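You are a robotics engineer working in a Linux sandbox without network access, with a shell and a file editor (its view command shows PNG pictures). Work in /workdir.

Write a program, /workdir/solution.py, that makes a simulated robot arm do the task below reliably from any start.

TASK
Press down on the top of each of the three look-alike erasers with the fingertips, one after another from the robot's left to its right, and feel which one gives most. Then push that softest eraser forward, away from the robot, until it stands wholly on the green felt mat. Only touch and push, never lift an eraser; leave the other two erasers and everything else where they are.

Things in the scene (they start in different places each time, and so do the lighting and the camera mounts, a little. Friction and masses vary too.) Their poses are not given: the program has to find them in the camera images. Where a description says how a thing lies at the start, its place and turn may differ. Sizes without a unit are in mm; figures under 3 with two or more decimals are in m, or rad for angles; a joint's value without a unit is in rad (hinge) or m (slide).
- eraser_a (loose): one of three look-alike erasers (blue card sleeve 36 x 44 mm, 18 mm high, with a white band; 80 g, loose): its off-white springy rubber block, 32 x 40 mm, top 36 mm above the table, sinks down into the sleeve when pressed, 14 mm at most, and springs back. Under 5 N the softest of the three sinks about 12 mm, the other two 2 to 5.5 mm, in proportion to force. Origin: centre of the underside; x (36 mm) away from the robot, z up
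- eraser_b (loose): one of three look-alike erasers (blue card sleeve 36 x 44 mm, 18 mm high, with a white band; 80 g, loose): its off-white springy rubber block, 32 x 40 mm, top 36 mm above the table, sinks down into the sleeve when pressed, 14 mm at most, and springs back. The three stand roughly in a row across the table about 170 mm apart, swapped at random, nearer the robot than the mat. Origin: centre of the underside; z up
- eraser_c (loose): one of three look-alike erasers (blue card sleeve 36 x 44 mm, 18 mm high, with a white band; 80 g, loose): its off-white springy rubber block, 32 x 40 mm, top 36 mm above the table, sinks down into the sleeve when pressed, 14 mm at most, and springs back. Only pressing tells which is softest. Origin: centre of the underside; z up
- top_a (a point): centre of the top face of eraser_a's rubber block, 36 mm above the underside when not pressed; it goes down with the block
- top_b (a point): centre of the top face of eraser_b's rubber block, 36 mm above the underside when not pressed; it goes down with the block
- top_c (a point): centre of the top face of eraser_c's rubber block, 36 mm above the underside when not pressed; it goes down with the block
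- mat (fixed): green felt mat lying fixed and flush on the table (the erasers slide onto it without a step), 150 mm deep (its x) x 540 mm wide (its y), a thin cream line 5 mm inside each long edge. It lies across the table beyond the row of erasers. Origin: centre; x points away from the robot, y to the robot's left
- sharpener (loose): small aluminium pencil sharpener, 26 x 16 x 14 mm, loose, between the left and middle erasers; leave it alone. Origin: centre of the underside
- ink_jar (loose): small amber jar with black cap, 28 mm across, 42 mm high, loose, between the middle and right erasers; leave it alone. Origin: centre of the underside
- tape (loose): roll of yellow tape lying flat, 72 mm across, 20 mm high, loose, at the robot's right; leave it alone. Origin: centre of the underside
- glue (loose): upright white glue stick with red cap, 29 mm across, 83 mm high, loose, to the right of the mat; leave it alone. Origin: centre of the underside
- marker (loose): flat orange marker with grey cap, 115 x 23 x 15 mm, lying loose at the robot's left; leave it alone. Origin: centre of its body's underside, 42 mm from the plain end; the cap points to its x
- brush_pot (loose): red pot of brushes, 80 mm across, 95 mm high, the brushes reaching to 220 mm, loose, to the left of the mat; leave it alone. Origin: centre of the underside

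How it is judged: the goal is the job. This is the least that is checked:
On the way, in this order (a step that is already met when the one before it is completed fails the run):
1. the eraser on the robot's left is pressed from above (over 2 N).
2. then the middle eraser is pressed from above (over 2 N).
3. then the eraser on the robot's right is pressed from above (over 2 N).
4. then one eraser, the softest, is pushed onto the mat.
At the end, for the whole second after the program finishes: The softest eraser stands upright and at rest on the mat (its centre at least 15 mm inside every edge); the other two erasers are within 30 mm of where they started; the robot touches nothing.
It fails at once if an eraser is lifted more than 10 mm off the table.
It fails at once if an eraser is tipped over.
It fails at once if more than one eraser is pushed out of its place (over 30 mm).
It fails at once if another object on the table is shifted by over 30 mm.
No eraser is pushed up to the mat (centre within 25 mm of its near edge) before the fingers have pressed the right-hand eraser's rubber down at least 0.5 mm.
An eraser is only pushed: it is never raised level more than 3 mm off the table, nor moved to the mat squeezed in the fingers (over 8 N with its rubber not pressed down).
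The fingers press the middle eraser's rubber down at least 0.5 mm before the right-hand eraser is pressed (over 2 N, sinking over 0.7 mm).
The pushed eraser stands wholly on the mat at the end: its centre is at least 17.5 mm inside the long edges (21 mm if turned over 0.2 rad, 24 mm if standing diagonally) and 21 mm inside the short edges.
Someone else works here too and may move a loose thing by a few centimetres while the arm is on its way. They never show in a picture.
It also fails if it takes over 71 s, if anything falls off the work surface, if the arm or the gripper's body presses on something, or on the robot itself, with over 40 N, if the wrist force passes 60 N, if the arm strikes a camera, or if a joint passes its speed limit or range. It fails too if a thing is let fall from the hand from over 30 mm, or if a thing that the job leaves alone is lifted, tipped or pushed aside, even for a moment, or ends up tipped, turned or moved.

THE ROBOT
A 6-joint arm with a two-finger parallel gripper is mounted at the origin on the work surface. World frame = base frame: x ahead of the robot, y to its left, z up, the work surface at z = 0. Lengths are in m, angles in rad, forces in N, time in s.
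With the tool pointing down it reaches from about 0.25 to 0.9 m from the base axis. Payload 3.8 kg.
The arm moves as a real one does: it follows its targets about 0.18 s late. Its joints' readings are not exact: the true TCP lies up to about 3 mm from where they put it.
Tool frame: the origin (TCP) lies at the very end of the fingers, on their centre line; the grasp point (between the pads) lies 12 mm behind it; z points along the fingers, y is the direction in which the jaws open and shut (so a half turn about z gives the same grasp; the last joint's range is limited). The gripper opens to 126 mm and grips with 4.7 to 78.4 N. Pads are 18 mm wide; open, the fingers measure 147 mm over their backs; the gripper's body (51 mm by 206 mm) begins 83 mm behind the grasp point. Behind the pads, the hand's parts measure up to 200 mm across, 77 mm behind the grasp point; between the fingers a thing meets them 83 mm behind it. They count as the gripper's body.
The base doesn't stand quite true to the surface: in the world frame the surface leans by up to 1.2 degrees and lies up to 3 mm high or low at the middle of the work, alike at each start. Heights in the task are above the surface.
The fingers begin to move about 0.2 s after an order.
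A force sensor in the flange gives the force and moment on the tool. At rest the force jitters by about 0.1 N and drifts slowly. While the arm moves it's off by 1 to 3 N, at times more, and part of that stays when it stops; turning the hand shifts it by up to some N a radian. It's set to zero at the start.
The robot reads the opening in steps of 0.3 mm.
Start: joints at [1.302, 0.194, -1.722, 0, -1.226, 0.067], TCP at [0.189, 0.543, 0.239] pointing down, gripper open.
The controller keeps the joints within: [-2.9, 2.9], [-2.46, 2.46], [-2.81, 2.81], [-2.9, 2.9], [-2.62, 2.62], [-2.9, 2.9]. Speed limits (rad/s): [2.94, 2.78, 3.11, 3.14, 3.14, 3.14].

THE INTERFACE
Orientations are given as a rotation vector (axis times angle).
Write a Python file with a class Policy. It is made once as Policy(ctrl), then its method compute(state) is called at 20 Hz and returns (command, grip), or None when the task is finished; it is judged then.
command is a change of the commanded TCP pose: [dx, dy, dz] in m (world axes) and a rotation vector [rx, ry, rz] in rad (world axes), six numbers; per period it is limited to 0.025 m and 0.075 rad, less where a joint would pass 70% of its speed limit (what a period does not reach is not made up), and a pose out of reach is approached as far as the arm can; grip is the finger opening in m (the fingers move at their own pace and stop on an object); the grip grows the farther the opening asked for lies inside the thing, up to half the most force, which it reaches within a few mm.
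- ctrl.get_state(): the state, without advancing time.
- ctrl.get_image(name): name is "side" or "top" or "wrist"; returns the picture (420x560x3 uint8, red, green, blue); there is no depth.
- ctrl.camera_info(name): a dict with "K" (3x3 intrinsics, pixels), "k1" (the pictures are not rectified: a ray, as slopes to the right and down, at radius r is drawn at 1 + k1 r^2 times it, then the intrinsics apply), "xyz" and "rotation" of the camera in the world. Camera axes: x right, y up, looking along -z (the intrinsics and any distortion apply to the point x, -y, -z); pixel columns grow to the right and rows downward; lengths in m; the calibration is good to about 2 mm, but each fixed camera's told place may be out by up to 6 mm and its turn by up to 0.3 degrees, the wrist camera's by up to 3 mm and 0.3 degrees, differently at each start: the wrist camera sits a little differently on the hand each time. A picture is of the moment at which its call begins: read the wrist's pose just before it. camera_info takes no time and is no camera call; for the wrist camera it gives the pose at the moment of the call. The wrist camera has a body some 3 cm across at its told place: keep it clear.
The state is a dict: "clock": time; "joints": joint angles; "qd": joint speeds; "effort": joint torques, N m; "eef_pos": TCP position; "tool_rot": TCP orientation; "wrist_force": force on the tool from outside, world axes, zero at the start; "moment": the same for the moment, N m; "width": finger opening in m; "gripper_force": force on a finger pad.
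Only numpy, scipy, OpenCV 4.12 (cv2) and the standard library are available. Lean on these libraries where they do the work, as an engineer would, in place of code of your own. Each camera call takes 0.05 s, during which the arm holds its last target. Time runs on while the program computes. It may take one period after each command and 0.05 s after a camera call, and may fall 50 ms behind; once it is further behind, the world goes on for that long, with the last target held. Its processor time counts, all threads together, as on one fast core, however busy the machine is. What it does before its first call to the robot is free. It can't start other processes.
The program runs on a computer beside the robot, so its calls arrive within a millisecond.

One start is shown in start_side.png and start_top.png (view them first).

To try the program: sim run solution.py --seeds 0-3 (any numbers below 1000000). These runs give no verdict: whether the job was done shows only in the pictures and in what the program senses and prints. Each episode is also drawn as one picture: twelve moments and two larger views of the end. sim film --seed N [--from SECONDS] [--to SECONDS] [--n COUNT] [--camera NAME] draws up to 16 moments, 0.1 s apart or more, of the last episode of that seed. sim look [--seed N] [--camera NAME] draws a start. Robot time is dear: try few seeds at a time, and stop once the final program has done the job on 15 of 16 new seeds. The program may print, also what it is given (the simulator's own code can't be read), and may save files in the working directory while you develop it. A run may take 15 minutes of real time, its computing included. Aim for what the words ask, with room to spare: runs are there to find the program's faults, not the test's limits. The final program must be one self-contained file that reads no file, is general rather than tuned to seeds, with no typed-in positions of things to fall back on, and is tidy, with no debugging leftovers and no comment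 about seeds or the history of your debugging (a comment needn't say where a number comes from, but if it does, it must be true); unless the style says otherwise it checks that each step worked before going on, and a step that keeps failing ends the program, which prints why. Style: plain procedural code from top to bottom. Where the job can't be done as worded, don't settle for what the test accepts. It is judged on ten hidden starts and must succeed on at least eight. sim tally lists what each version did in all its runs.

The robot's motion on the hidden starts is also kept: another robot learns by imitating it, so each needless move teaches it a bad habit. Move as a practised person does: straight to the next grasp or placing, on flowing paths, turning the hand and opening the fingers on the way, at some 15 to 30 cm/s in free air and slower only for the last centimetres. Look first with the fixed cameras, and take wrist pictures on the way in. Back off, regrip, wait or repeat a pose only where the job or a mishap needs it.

View /workdir/start_side.png

View /workdir/start_top.png

```bash
cd /workdir; ls -la; sim --help; sim run --help; sim look --help; sim film --help; python3 -c "import cv2,scipy,numpy;print(cv2.__version__,scipy.__version__,numpy.__version__)"; nproc
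```

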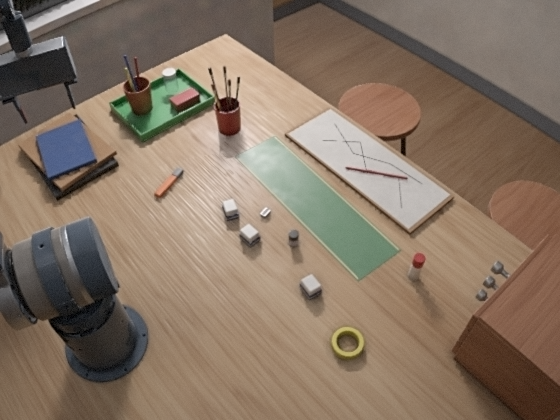

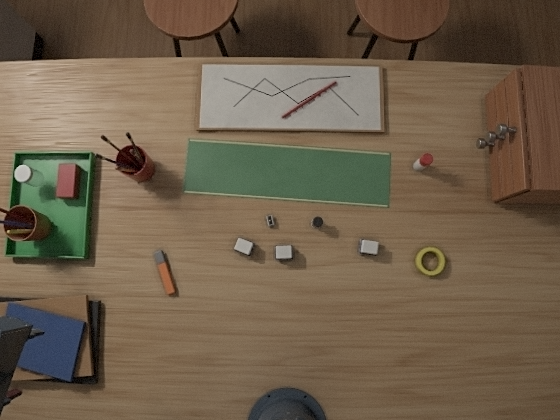

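```text
total 660
drwxr-xr-x  3 agent agent   4096 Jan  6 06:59 .
drwxr-xr-x 23 root  root    4096 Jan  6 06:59 ..
drwxr-xr-x  2 agent agent   4096 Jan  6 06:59 pics
-rw-r--r--  1 agent agent 343610 Jan  1  1970 start_side.png
-rw-r--r--  1 agent agent 317091 Jan  1  1970 start_top.png
usage: sim [-h] {run,look,film,tally} ...

positional arguments:
  {run,look,film,tally}

options:
  -h, --help            show this help message and exit
usage: sim run [-h] [--seeds SEEDS] [--film] program

positional arguments:
  program

options:
  -h, --help     show this help message and exit
  --seeds SEEDS
  --film
usage: sim look [-h] [--seed SEED] [--camera CAMERA]

options:
  -h, --help       show this help message and exit
  --seed SEED
  --camera CAMERA
usage: sim film [-h] [--seed SEED] [--from START] [--to STOP] [--n N]
                [--camera CAMERA]

options:
  -h, --help       show this help message and exit
  --seed SEED
  --from START
  --to STOP
  --n N
  --camera CAMERA
4.12.0 1.16.1 2.3.5
4
```

```bash
cd /workdir; for s in 0 1 2 3 4 5 6 7 8 9 10 11; do sim look --seed $s --camera top; done; sim look --seed 0 --camera wrist; sim look --seed 0 --camera side; ls pics; sim tally
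```

```text
picture: /workdir/pics/look_1.png
picture: /workdir/pics/look_2.png
picture: /workdir/pics/look_3.png
picture: /workdir/pics/look_4.png
picture: /workdir/pics/look_5.png
picture: /workdir/pics/look_6.png
picture: /workdir/pics/look_7.png
picture: /workdir/pics/look_8.png
picture: /workdir/pics/look_9.png
picture: /workdir/pics/look_10.png
picture: /workdir/pics/look_11.png
picture: /workdir/pics/look_12.png
picture: /workdir/pics/look_13.png
picture: /workdir/pics/look_14.png
look_1.png
look_10.png
look_11.png
look_12.png
look_13.png
look_14.png
look_2.png
look_3.png
look_4.png
look_5.png
look_6.png
look_7.png
look_8.png
look_9.png
no runs yet
```

```bash
cd /workdir; python3 -c "
import cv2,numpy as np
ims=[cv2.imread(f'pics/look_{i}.png') for i in range(1,13)]
print(ims[0].shape)
c=[cv2.resize(i[100:320,120:470],None,fx=1.6,fy=1.6,interpolation=cv2.INTER_CUBIC) for i in ims]
cv2.imwrite('m.png',np.vstack([np.hstack(c[k:k+3]) for k in range(0,12,3)]))
"
```

View /workdir/m.png

View /workdir/pics/look_13.png

```text
(420, 560, 3)
```

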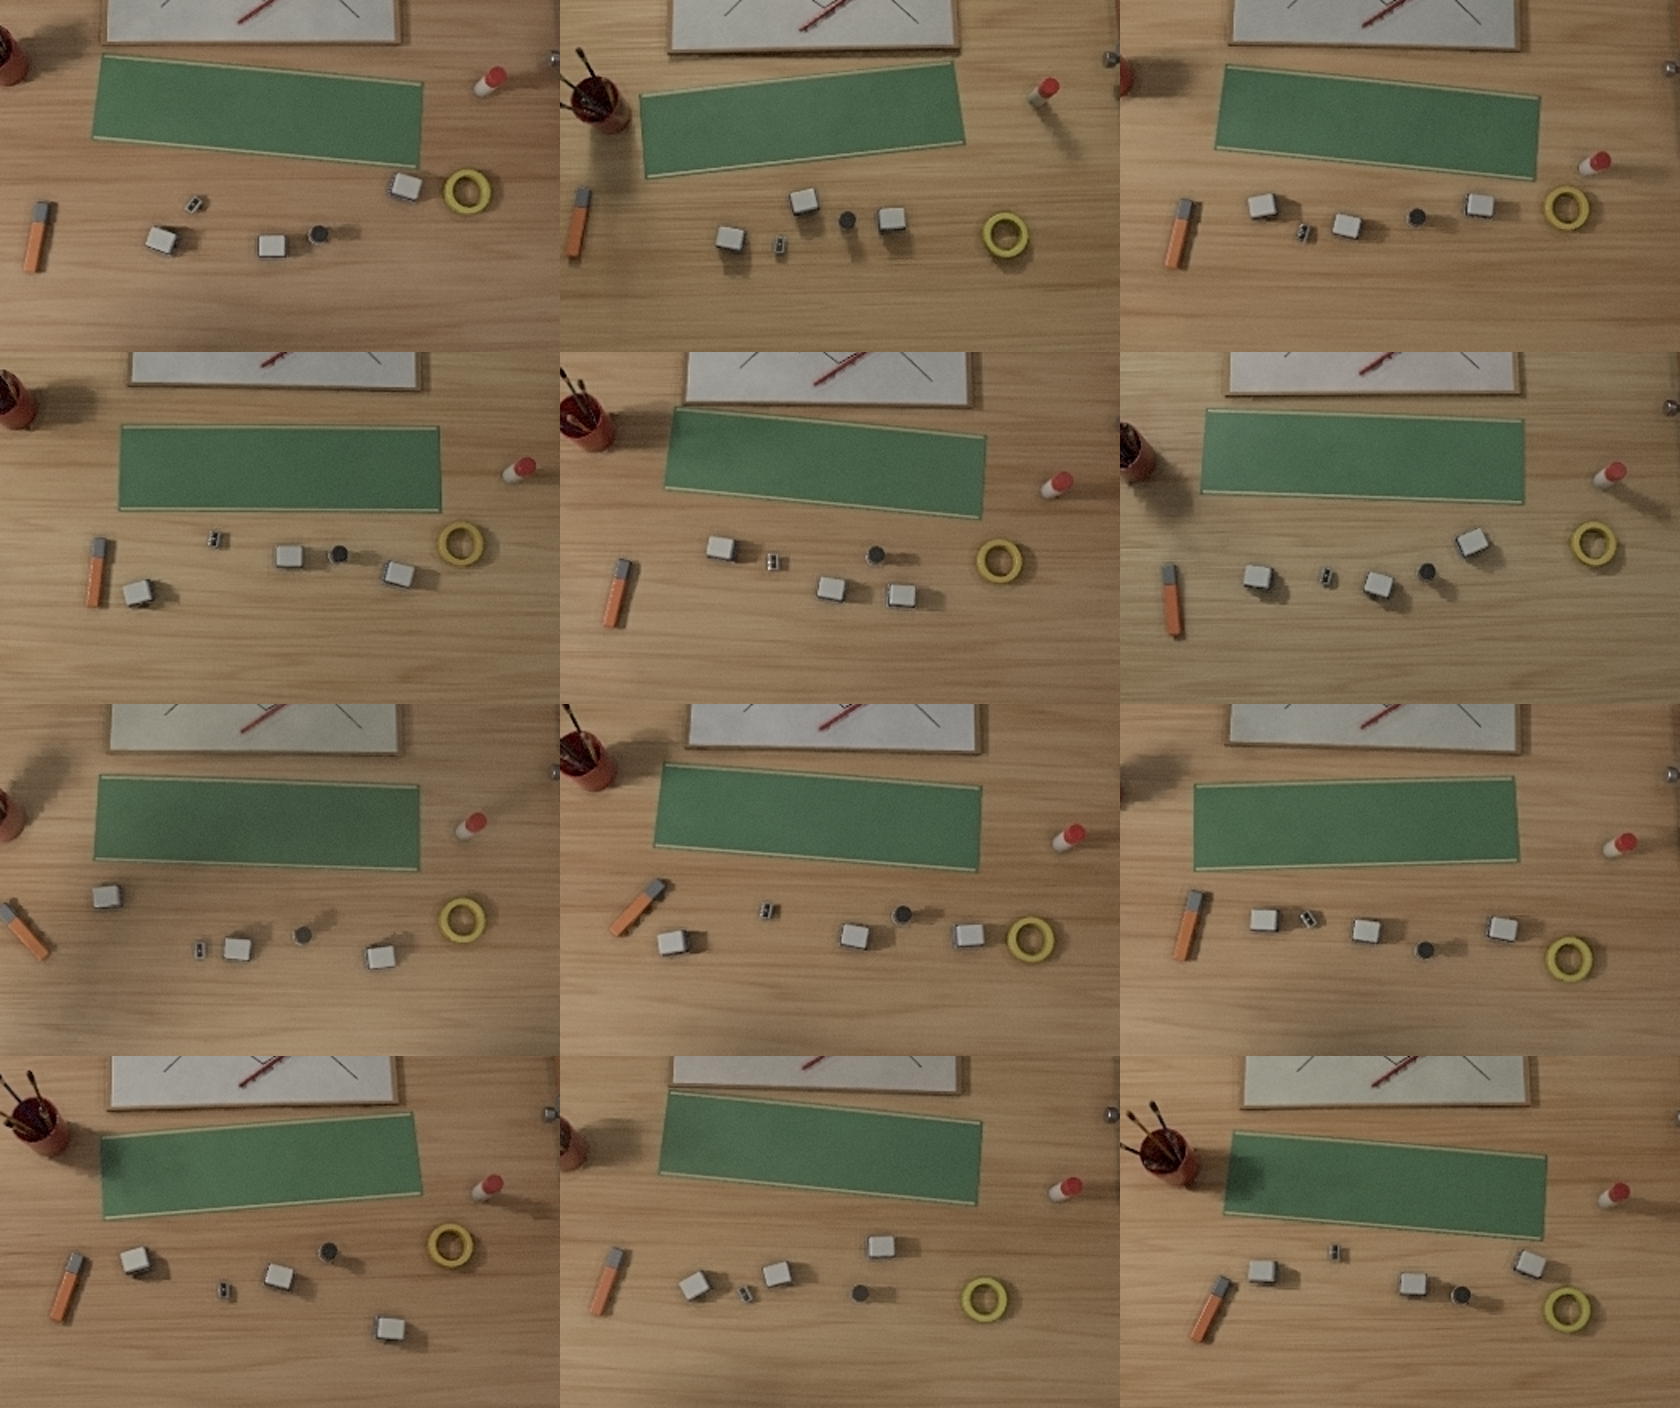

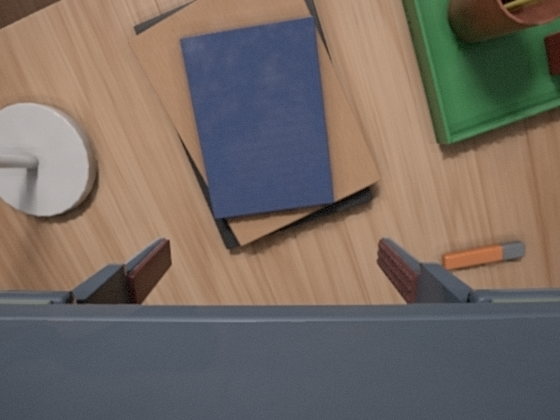

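```bash
cd /workdir; mkdir -p d; cat > probe0.py <<'E'
import numpy as np, pickle, time, os
class Policy:
    def __init__(s,ctrl):
        s.c=ctrl
    def compute(s,st):
        c=s.c
        d={'state':st}
        for n in ('top','side','wrist'):
            d[n]=(c.camera_info(n),c.get_image(n))
            print(n,d[n][0])
        print(st)
        k=len(os.listdir('/workdir/d'))
        pickle.dump(d,open(f'/workdir/d/start{k}.pkl','wb'))
        return None
E
sim run probe0.py --seeds 0-1; ls d
```

```text
seed 0: ran (1.45 s)
  peaks (forces smoothed over 0.04 s; joint_speed as a share of its limit): {'wrist_N': 0.03, 'joint_speed': 0.0}
  printed:
    top {'K': array([[460.979062  ,   0.        , 278.64617134],
           [  0.        , 460.979062  , 209.67783852],
           [  0.        ,   0.        ,   1.        ]]), 'k1': -0.11366583157393927, 'xyz': array([0.345861  , 0.01108361, 1.18200291]), 'rotation': array([ 0.1183408 , -0.13671465, -1.57346478])}
    side {'K': array([[514.03543479,   0.        , 280.11174055],
           [  0.        , 514.03543479, 210.26320156],
           [  0.        ,   0.        ,   1.        ]]), 'k1': -0.19145940924887672, 'xyz': array([-0.00392033, -0.63164627,  1.03878129]), 'rotation': array([ 0.66395258, -0.25342555, -0.64927636])}
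    wrist {'K': array([[310.39623623,   0.        , 277.06376768],
           [  0.        , 310.39623623, 205.993277  ],
           [  0.        ,   0.        ,   1.        ]]), 'k1': -0.032914735467840274, 'xyz': array([0.21586698, 0.60856746, 0.41702403]), 'rotation': array([-0.23850011,  0.04133843, -0.33402375])}
    {'clock': 0.0, 'joints': array([ 1.30219053e+00,  1.94208922e-01, -1.72382071e+00,  7.40681763e-05,
           -1.22570113e+00,  6.71905930e-02]), 'qd': array([ 0.00106818, -0.00059995, -0.00232315, -0.00058011, -0.00123198,
           -0.00040993]), 'effort': array([ 2.99673211e-01, -3.40069244e+01,  2.34724610e+01, -8.48956879e-01,
            6.44982387e-03,  2.14228488e-03]), 'eef_pos': array([0.18925496, 0.5421238 , 0.23741449]), 'tool_rot': array([ 2.56039351,  1.81819332, -0.00266969]), 'wrist_force': array([0., 0., 0.]), 'moment': array([-3.55651279e-05, -5.00412712e-04,  3.02704854e-04]), 'gripper_force': 0.0, 'width': 0.126247}
seed 1: ran (1.45 s)
  peaks (forces smoothed over 0.04 s; joint_speed as a share of its limit): {'wrist_N': 0.03, 'joint_speed': 0.0}
  printed:
    top {'K': array([[460.979062  ,   0.        , 278.64617134],
           [  0.        , 460.979062  , 209.67783852],
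           [  0.        ,   0.        ,   1.        ]]), 'k1': -0.11366583157393927, 'xyz': array([0.32818631, 0.021852  , 1.2028208 ]), 'rotation': array([ 0.12927954, -0.14007839, -1.58604478])}
    side {'K': array([[514.03543479,   0.        , 280.11174055],
           [  0.        , 514.03543479, 210.26320156],
           [  0.        ,   0.        ,   1.        ]]), 'k1': -0.19145940924887672, 'xyz': array([-0.00446922, -0.61718315,  1.05306103]), 'rotation': array([ 0.66027506, -0.23971596, -0.68422027])}
    wrist {'K': array([[310.39623623,   0.        , 277.06376768],
           [  0.        , 310.39623623, 205.993277  ],
           [  0.        ,   0.        ,   1.        ]]), 'k1': -0.032914735467840274, 'xyz': array([0.21586852, 0.60856674, 0.41702406]), 'rotation': array([-0.23850011,  0.04133843, -0.33402375])}
    {'clock': 0.0, 'joints': array([ 1.30219487e+00,  1.94212898e-01, -1.72382676e+00,  6.97502229e-05,
           -1.22569991e+00,  6.72020671e-02]), 'qd': array([-0.00035015,  0.00039988, -0.00202065,  0.00018815,  0.00271481,
            0.00137968]), 'effort': array([ 3.00835561e-01, -3.40139531e+01,  2.34751139e+01, -8.48160868e-01,
            1.23729033e-02,  4.98972568e-03]), 'eef_pos': array([0.18925319, 0.54212141, 0.2374095 ]), 'tool_rot': array([ 2.56039155,  1.818181  , -0.00267633]), 'wrist_force': array([0., 0., 0.]), 'moment': array([0.00580007, 0.00386649, 0.00218553]), 'gripper_force': 0.0, 'width': 0.126247}
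2 run
start0.pkl
start1.pkl
```

```bash
cd /workdir; python3 -c "
import cv2,numpy as np,pickle
d=pickle.load(open('d/start0.pkl','rb'))
t=d['top'][1][...,::-1]; s=d['side'][1][...,::-1]
a=cv2.resize(t[110:290,90:470],None,fx=4,fy=4,interpolation=cv2.INTER_CUBIC)
b=cv2.resize(s[110:350,120:500],None,fx=4,fy=4,interpolation=cv2.INTER_CUBIC)
cv2.imwrite('m.png',np.vstack([a,b]))
"
```

View /workdir/m.png

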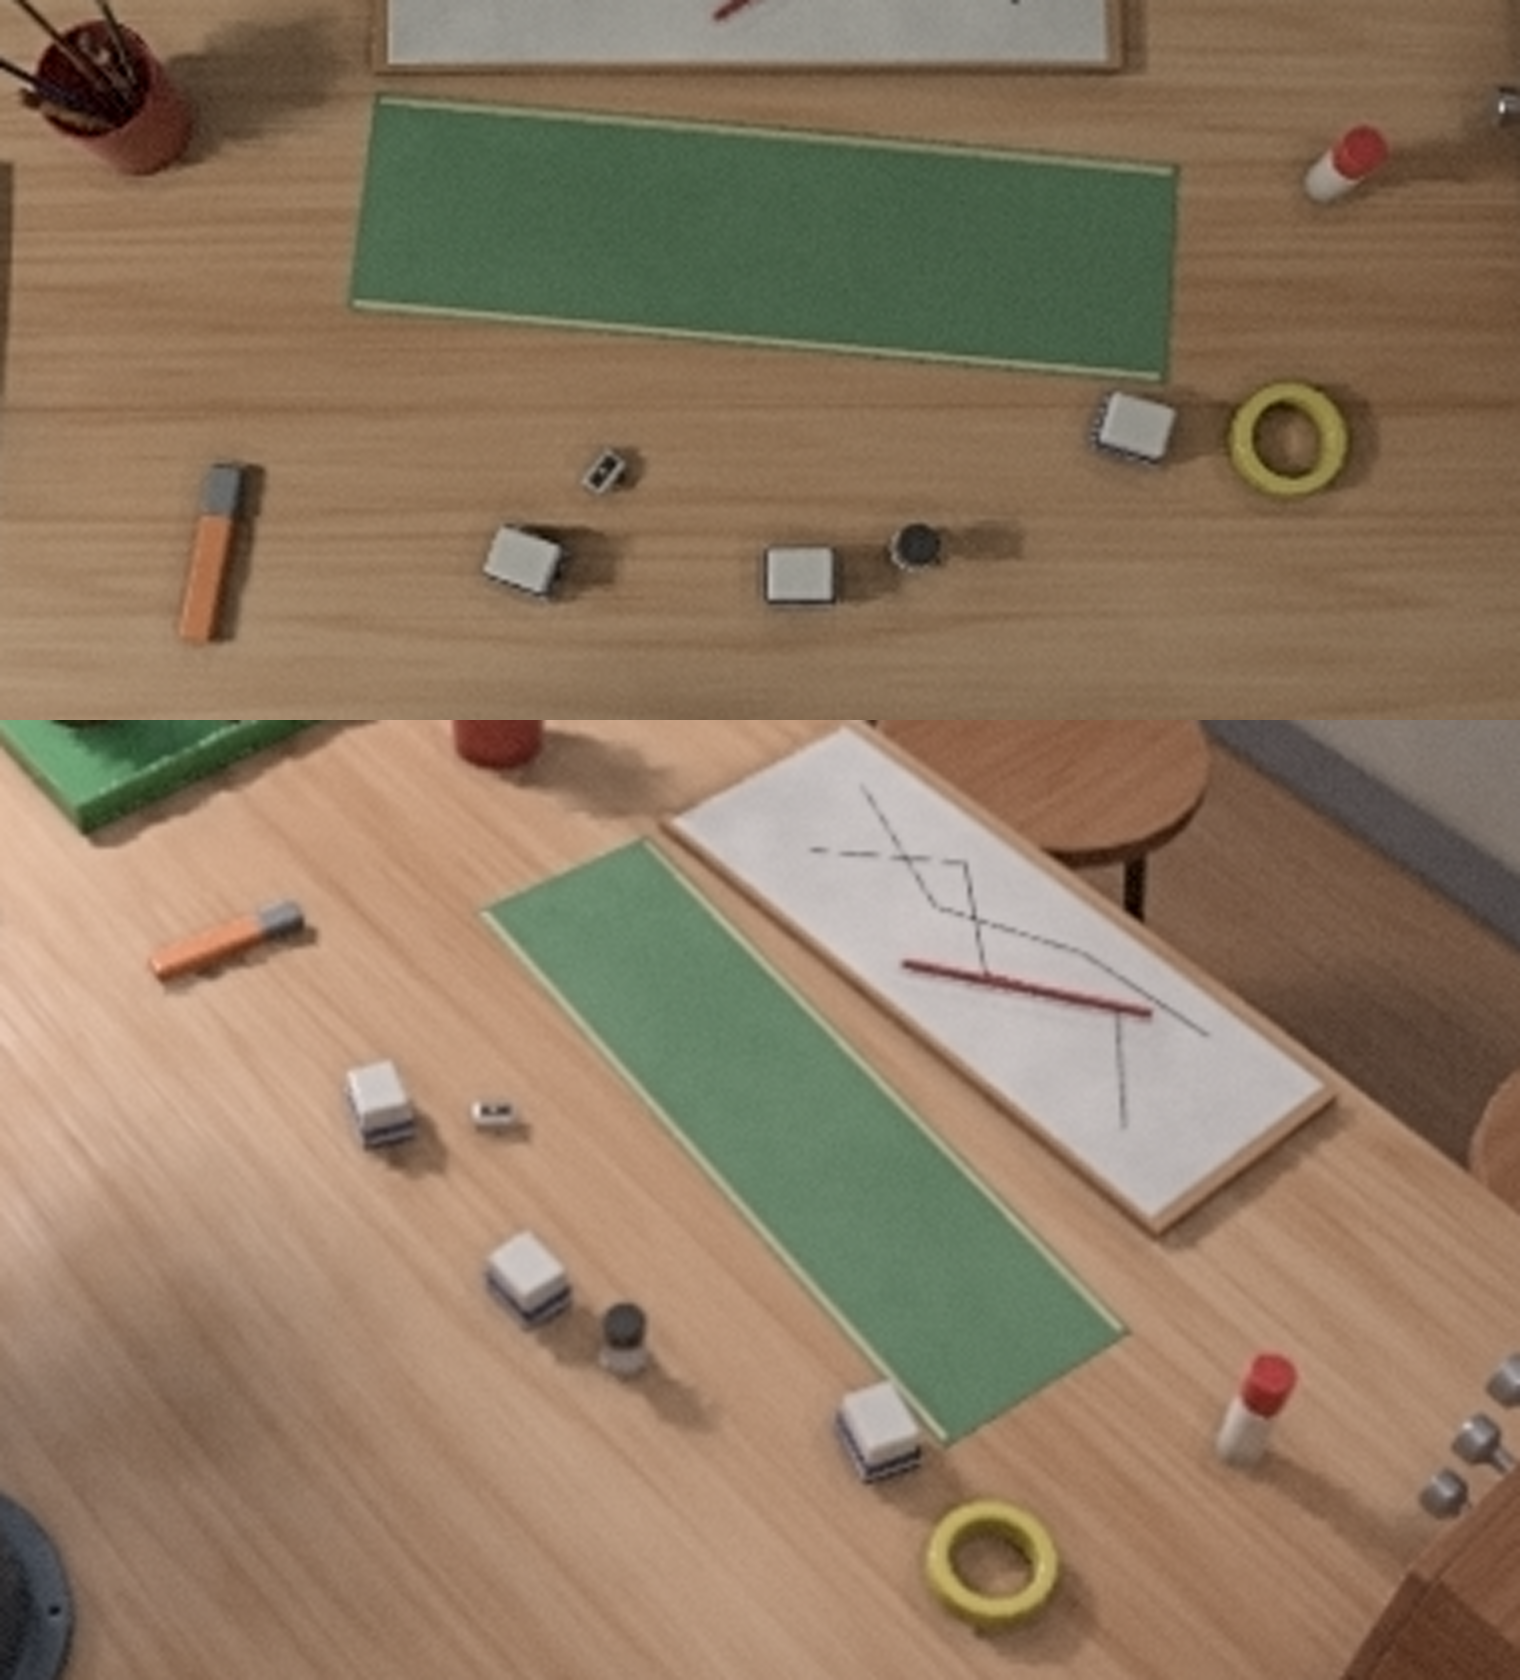

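```bash
cd /workdir; for s in $(seq 12 47); do sim look --seed $s --camera top >/dev/null; done; mkdir -p tops; for i in $(seq 1 12); do cp pics/look_$i.png tops/$((i-1)).png; done; for i in $(seq 15 50); do cp pics/look_$i.png tops/$((i-3)).png; done
cat > t1.py <<'E'
import cv2,numpy as np,pickle
ims=[cv2.imread(f'tops/{i}.png') for i in range(12,48)]
c=[cv2.resize(i[110:310,100:480],None,fx=1.1,fy=1.1,interpolation=cv2.INTER_CUBIC) for i in ims]
cv2.imwrite('m.png',np.vstack([np.hstack(c[k:k+4]) for k in range(0,36,4)]))
rows=[]
for i in (0,5,6,1):
    im=cv2.imread(f'tops/{i}.png')[110:310,100:480]
    h=cv2.cvtColor(cv2.GaussianBlur(im,(0,0),0.8),cv2.COLOR_BGR2HSV)
    rows.append(np.hstack([im,cv2.applyColorMap(np.clip(h[...,0]*8.,0,255).astype('uint8'),cv2.COLORMAP_JET),cv2.applyColorMap(np.clip(h[...,1]*1.6,0,255).astype('uint8'),cv2.COLORMAP_JET)]))
cv2.imwrite('m2.png',cv2.resize(np.vstack(rows),None,fx=1.5,fy=1.5))
E
python3 t1.py
```

View /workdir/m.png

View /workdir/m2.png

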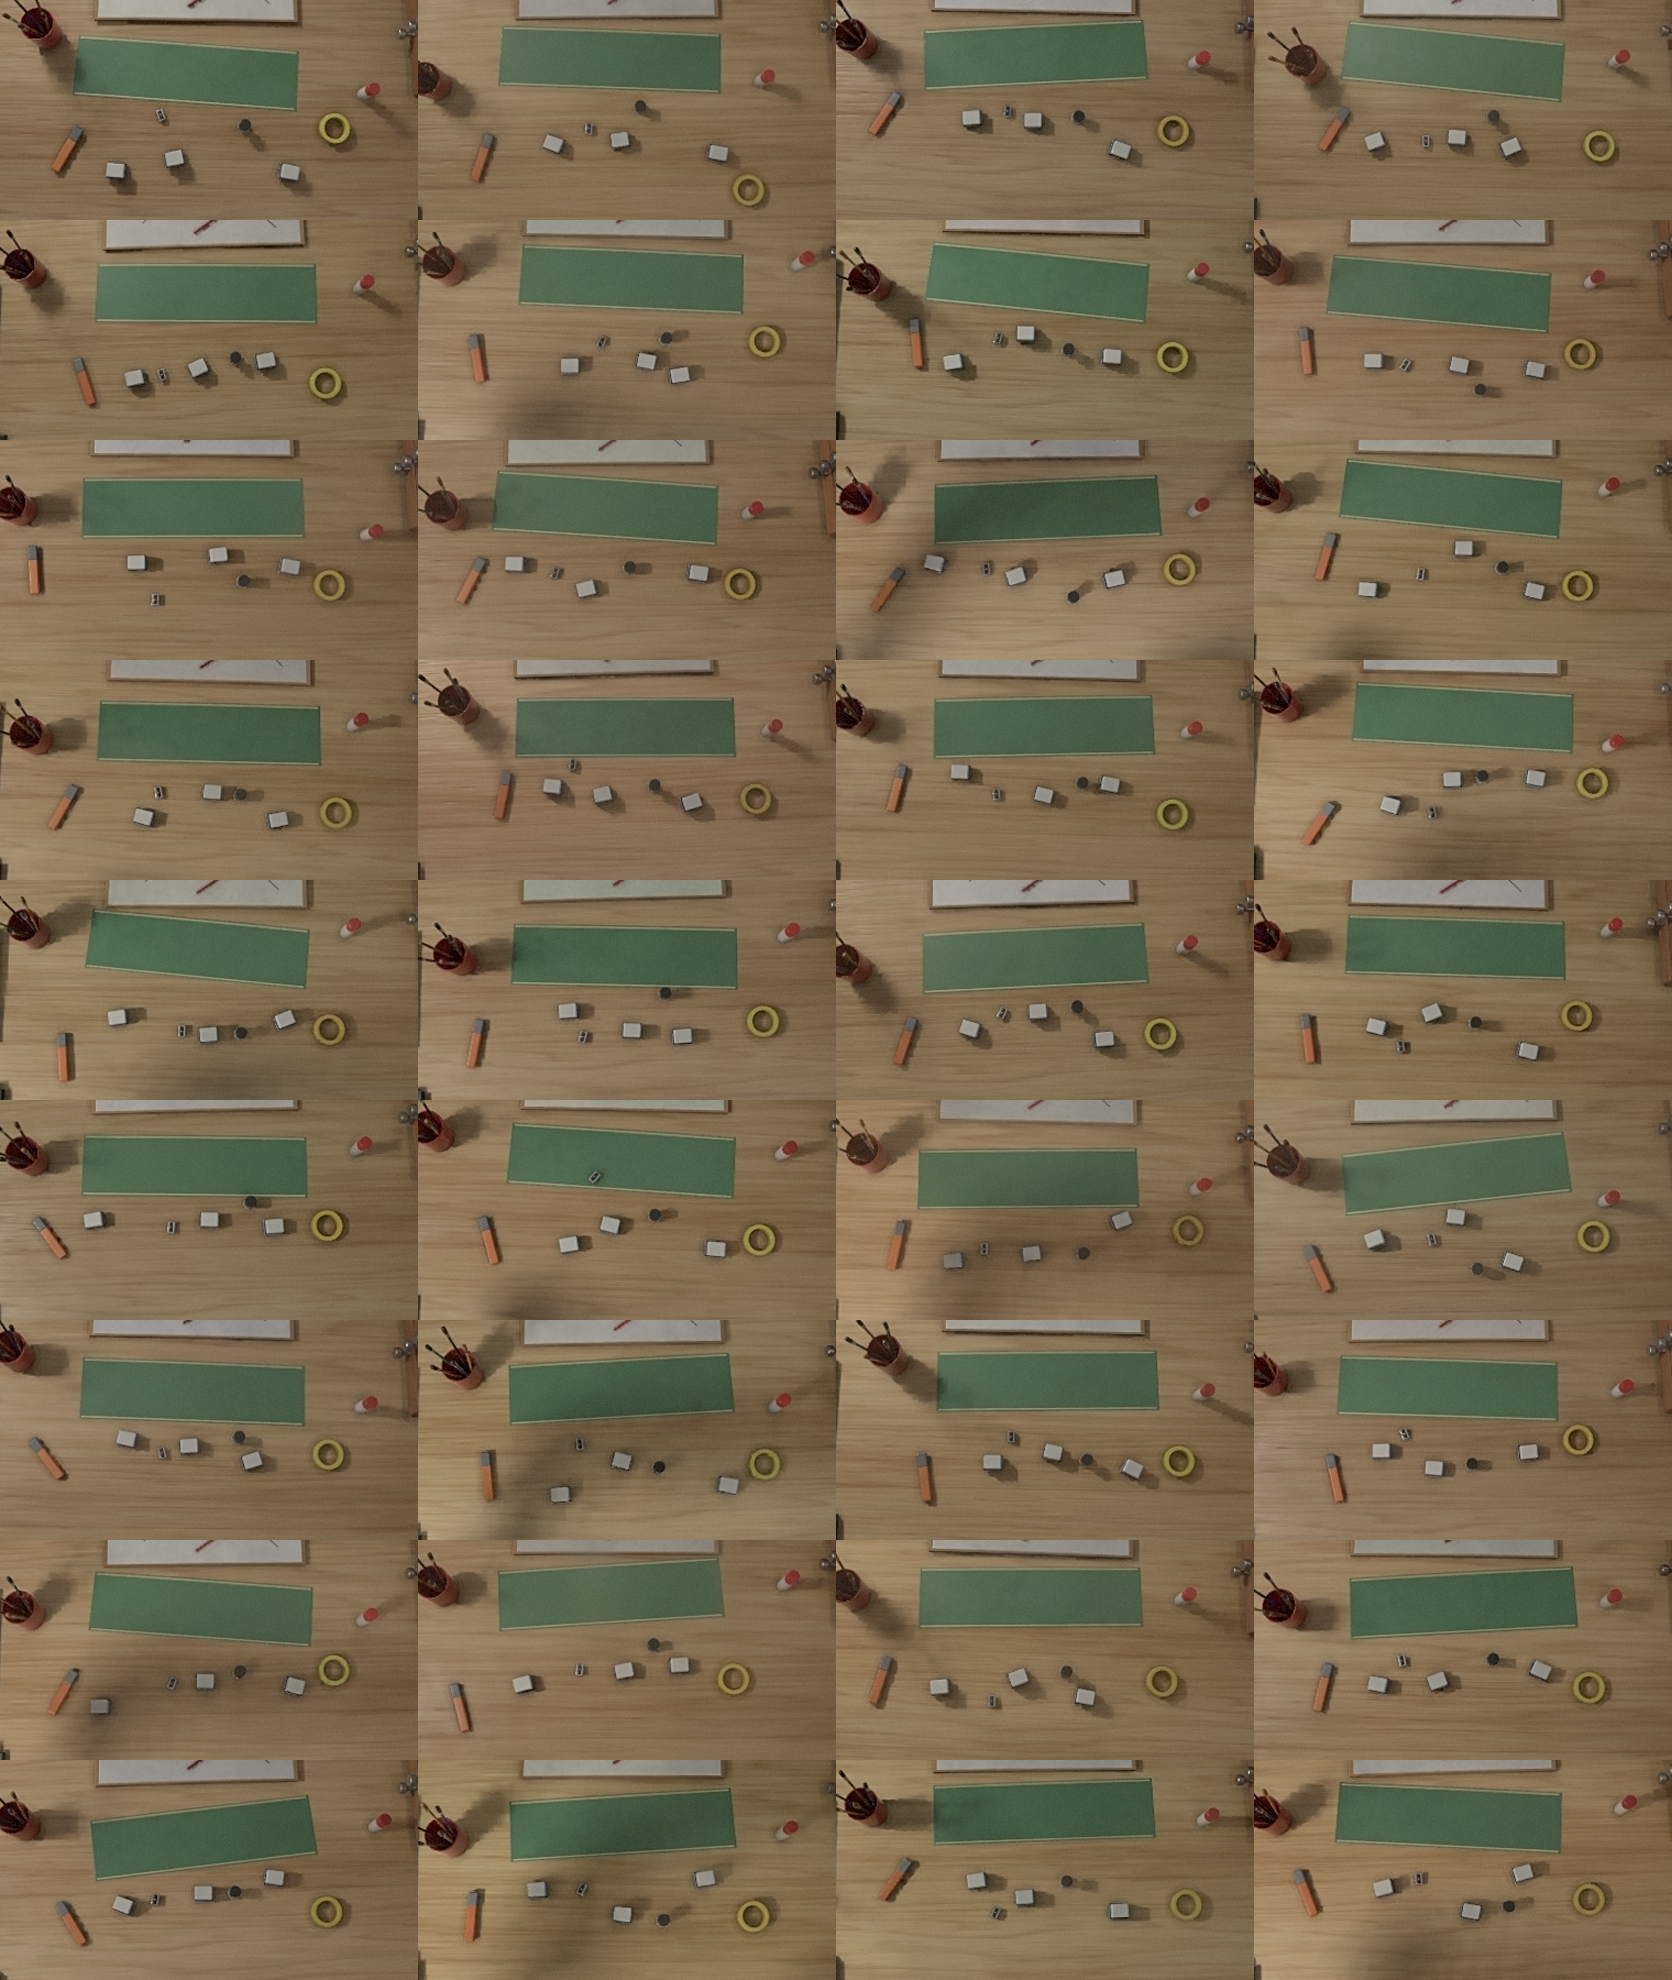

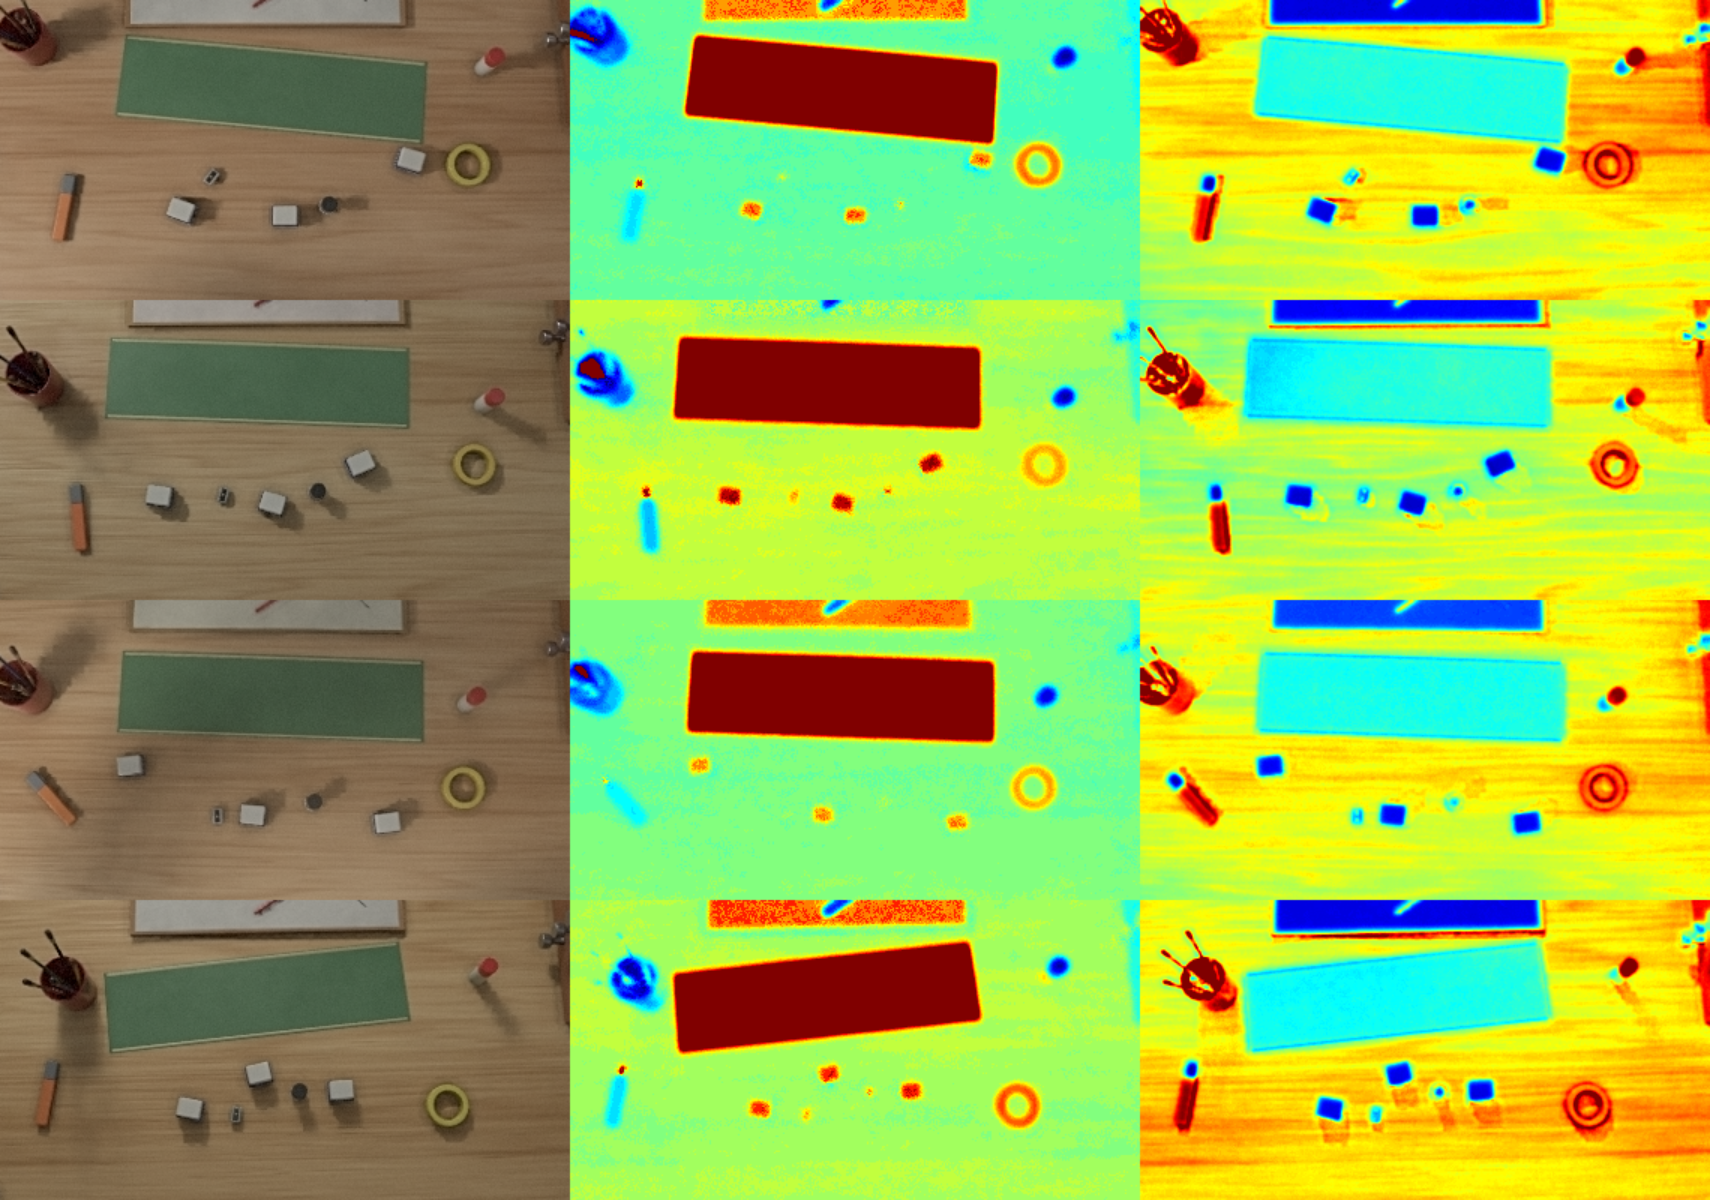

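```bash
cd /workdir; cat > probe1.py <<'E'
import numpy as np, pickle, cv2
from scipy.spatial.transform import Rotation as R
def toplane(info,px,z):
    n=cv2.undistortPoints(np.asarray(px,float).reshape(-1,1,2),info['K'],np.array([info['k1'],0,0,0])).reshape(-1,2)
    d=R.from_rotvec(info['rotation']).apply(np.c_[n[:,0],-n[:,1],-np.ones(len(n))])
    return info['xyz'][:2]+d[:,:2]*((z-info['xyz'][2])/d[:,2:])
def erasers(info,im):
    s=cv2.cvtColor(cv2.GaussianBlur(im,(0,0),.8),cv2.COLOR_RGB2HSV)[...,1]
    m=(s<.5*np.median(s)).astype('uint8')
    out=[]
    for c in cv2.findContours(m,cv2.RETR_LIST,cv2.CHAIN_APPROX_NONE)[0]:
        if not 80<len(c)*2<200: continue
        p=toplane(info,c[:,0],.036)
        (x,y),(w,h),a=cv2.minAreaRect((p*1000).astype('f4'))
        if 25<min(w,h)<42 and 33<max(w,h)<50 and abs(y)<400 and 300<x<650:
            out.append((x/1000,y/1000,(np.radians(a)+np.pi/4)%(np.pi/2)-np.pi/4,w,h))
    return sorted(out,key=lambda e:-e[1])
def down(y): return R.from_euler('z',y)*R.from_rotvec([np.pi,0,0])
class Policy:
    def __init__(s,c):
        s.c=c; s.log=[]; s.pics=[]; s.g=s.run(); st=c.get_state(); s.p=st['eef_pos'].copy(); s.r=R.from_rotvec(st['tool_rot']); s.tag=''
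    def snap(s,n='wrist'):
        st=s.c.get_state(); i=s.c.camera_info(n); s.pics.append((n,s.tag,st,i,s.c.get_image(n)))
    def step(s,p,r,g):
        cmd=np.r_[p-s.p,(r*s.r.inv()).as_rotvec()]; s.p=np.array(p); s.r=r
        return cmd,g
    def move(s,p,yaw,T,g,every=0):
        p0=s.p.copy(); r0=s.r; dr=(down(yaw)*r0.inv()).as_rotvec(); n=int(T*20)
        for k in range(1,n+1):
            u=k/n; u=u*u*(3-2*u)
            if every and k%every==0: s.snap()
            yield s.step(p0+(np.array(p)-p0)*u,R.from_rotvec(dr*u)*r0,g)
    def run(s):
        s.snap('top'); s.snap('side')
        E=erasers(s.pics[0][3],s.pics[0][4]); print(E)
        for k,e in enumerate(E):
            s.tag=f'go{k}'
            yield from s.move([e[0]-.0,e[1],.12],e[2],2.5 if k==0 else 1.2,0,6)
            s.tag=f'down{k}'
            yield from s.move([e[0],e[1],.052],e[2],.7,0,3)
            s.tag=f'press{k}'
            v=[.015,.025,.02][k]
            for i in range(4): yield s.step(s.p-[0,0,v/20],s.r,0)
            f0=s.st['wrist_force'][2]
            while s.st['wrist_force'][2]-f0<3.5 and s.p[2]>.012: yield s.step(s.p-[0,0,v/20],s.r,0)
            s.tag=f'hold{k}'
            for i in range(10): yield s.step(s.p,s.r,0)
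            s.snap()
            s.tag=f'up{k}'
            yield from s.move([e[0],e[1],.09],e[2],.7,0)
        s.snap('top'); s.snap('side')
        e=E[1]; d=np.array([np.cos(e[2]),np.sin(e[2])]); b=np.array(e[:2])-.045*d
        s.tag='behind'
        yield from s.move([*b,.08],e[2],1.2,.014,4)
        yield from s.move([*b,.012],e[2],1.,.014,4)
        s.snap('side');s.snap('top')
        s.tag='push'
        yield from s.move([*(b+.2*d),.012],e[2],3.,.014,5)
        s.tag='off'
        yield from s.move([*(b+.18*d),.06],e[2],1.,.014,5)
        pickle.dump((s.log,s.pics),open('/workdir/d/p1.pkl','wb'))
    def compute(s,st):
        s.st=st; s.log.append((s.tag,st,s.p.copy()))
        return next(s.g,None)
E
sim run probe1.py --seeds 3
```

```text
seed 3: ran (24.85 s)
  peaks (forces smoothed over 0.04 s; joint_speed as a share of its limit): {'wrist_N': 9.44, 'joint_speed': 0.22}; upsets: ['eraser_a was moved 25 mm at 7.6 s']
  printed:
    [(0.4055174865722656, 0.20666641235351563, np.float64(0.27103316650969944), 32.222145080566406, 42.63124465942383), (0.46973919677734377, -0.03256291198730469, np.float64(0.022917753698082022), 30.825603485107422, 41.05158996582031), (0.4444610595703125, -0.2087479248046875, np.float64(-0.24321265391926827), 45.493839263916016, 33.24898910522461)]
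seed 3 drawn, picture: /workdir/pics/film_3_3.png
1 run
```

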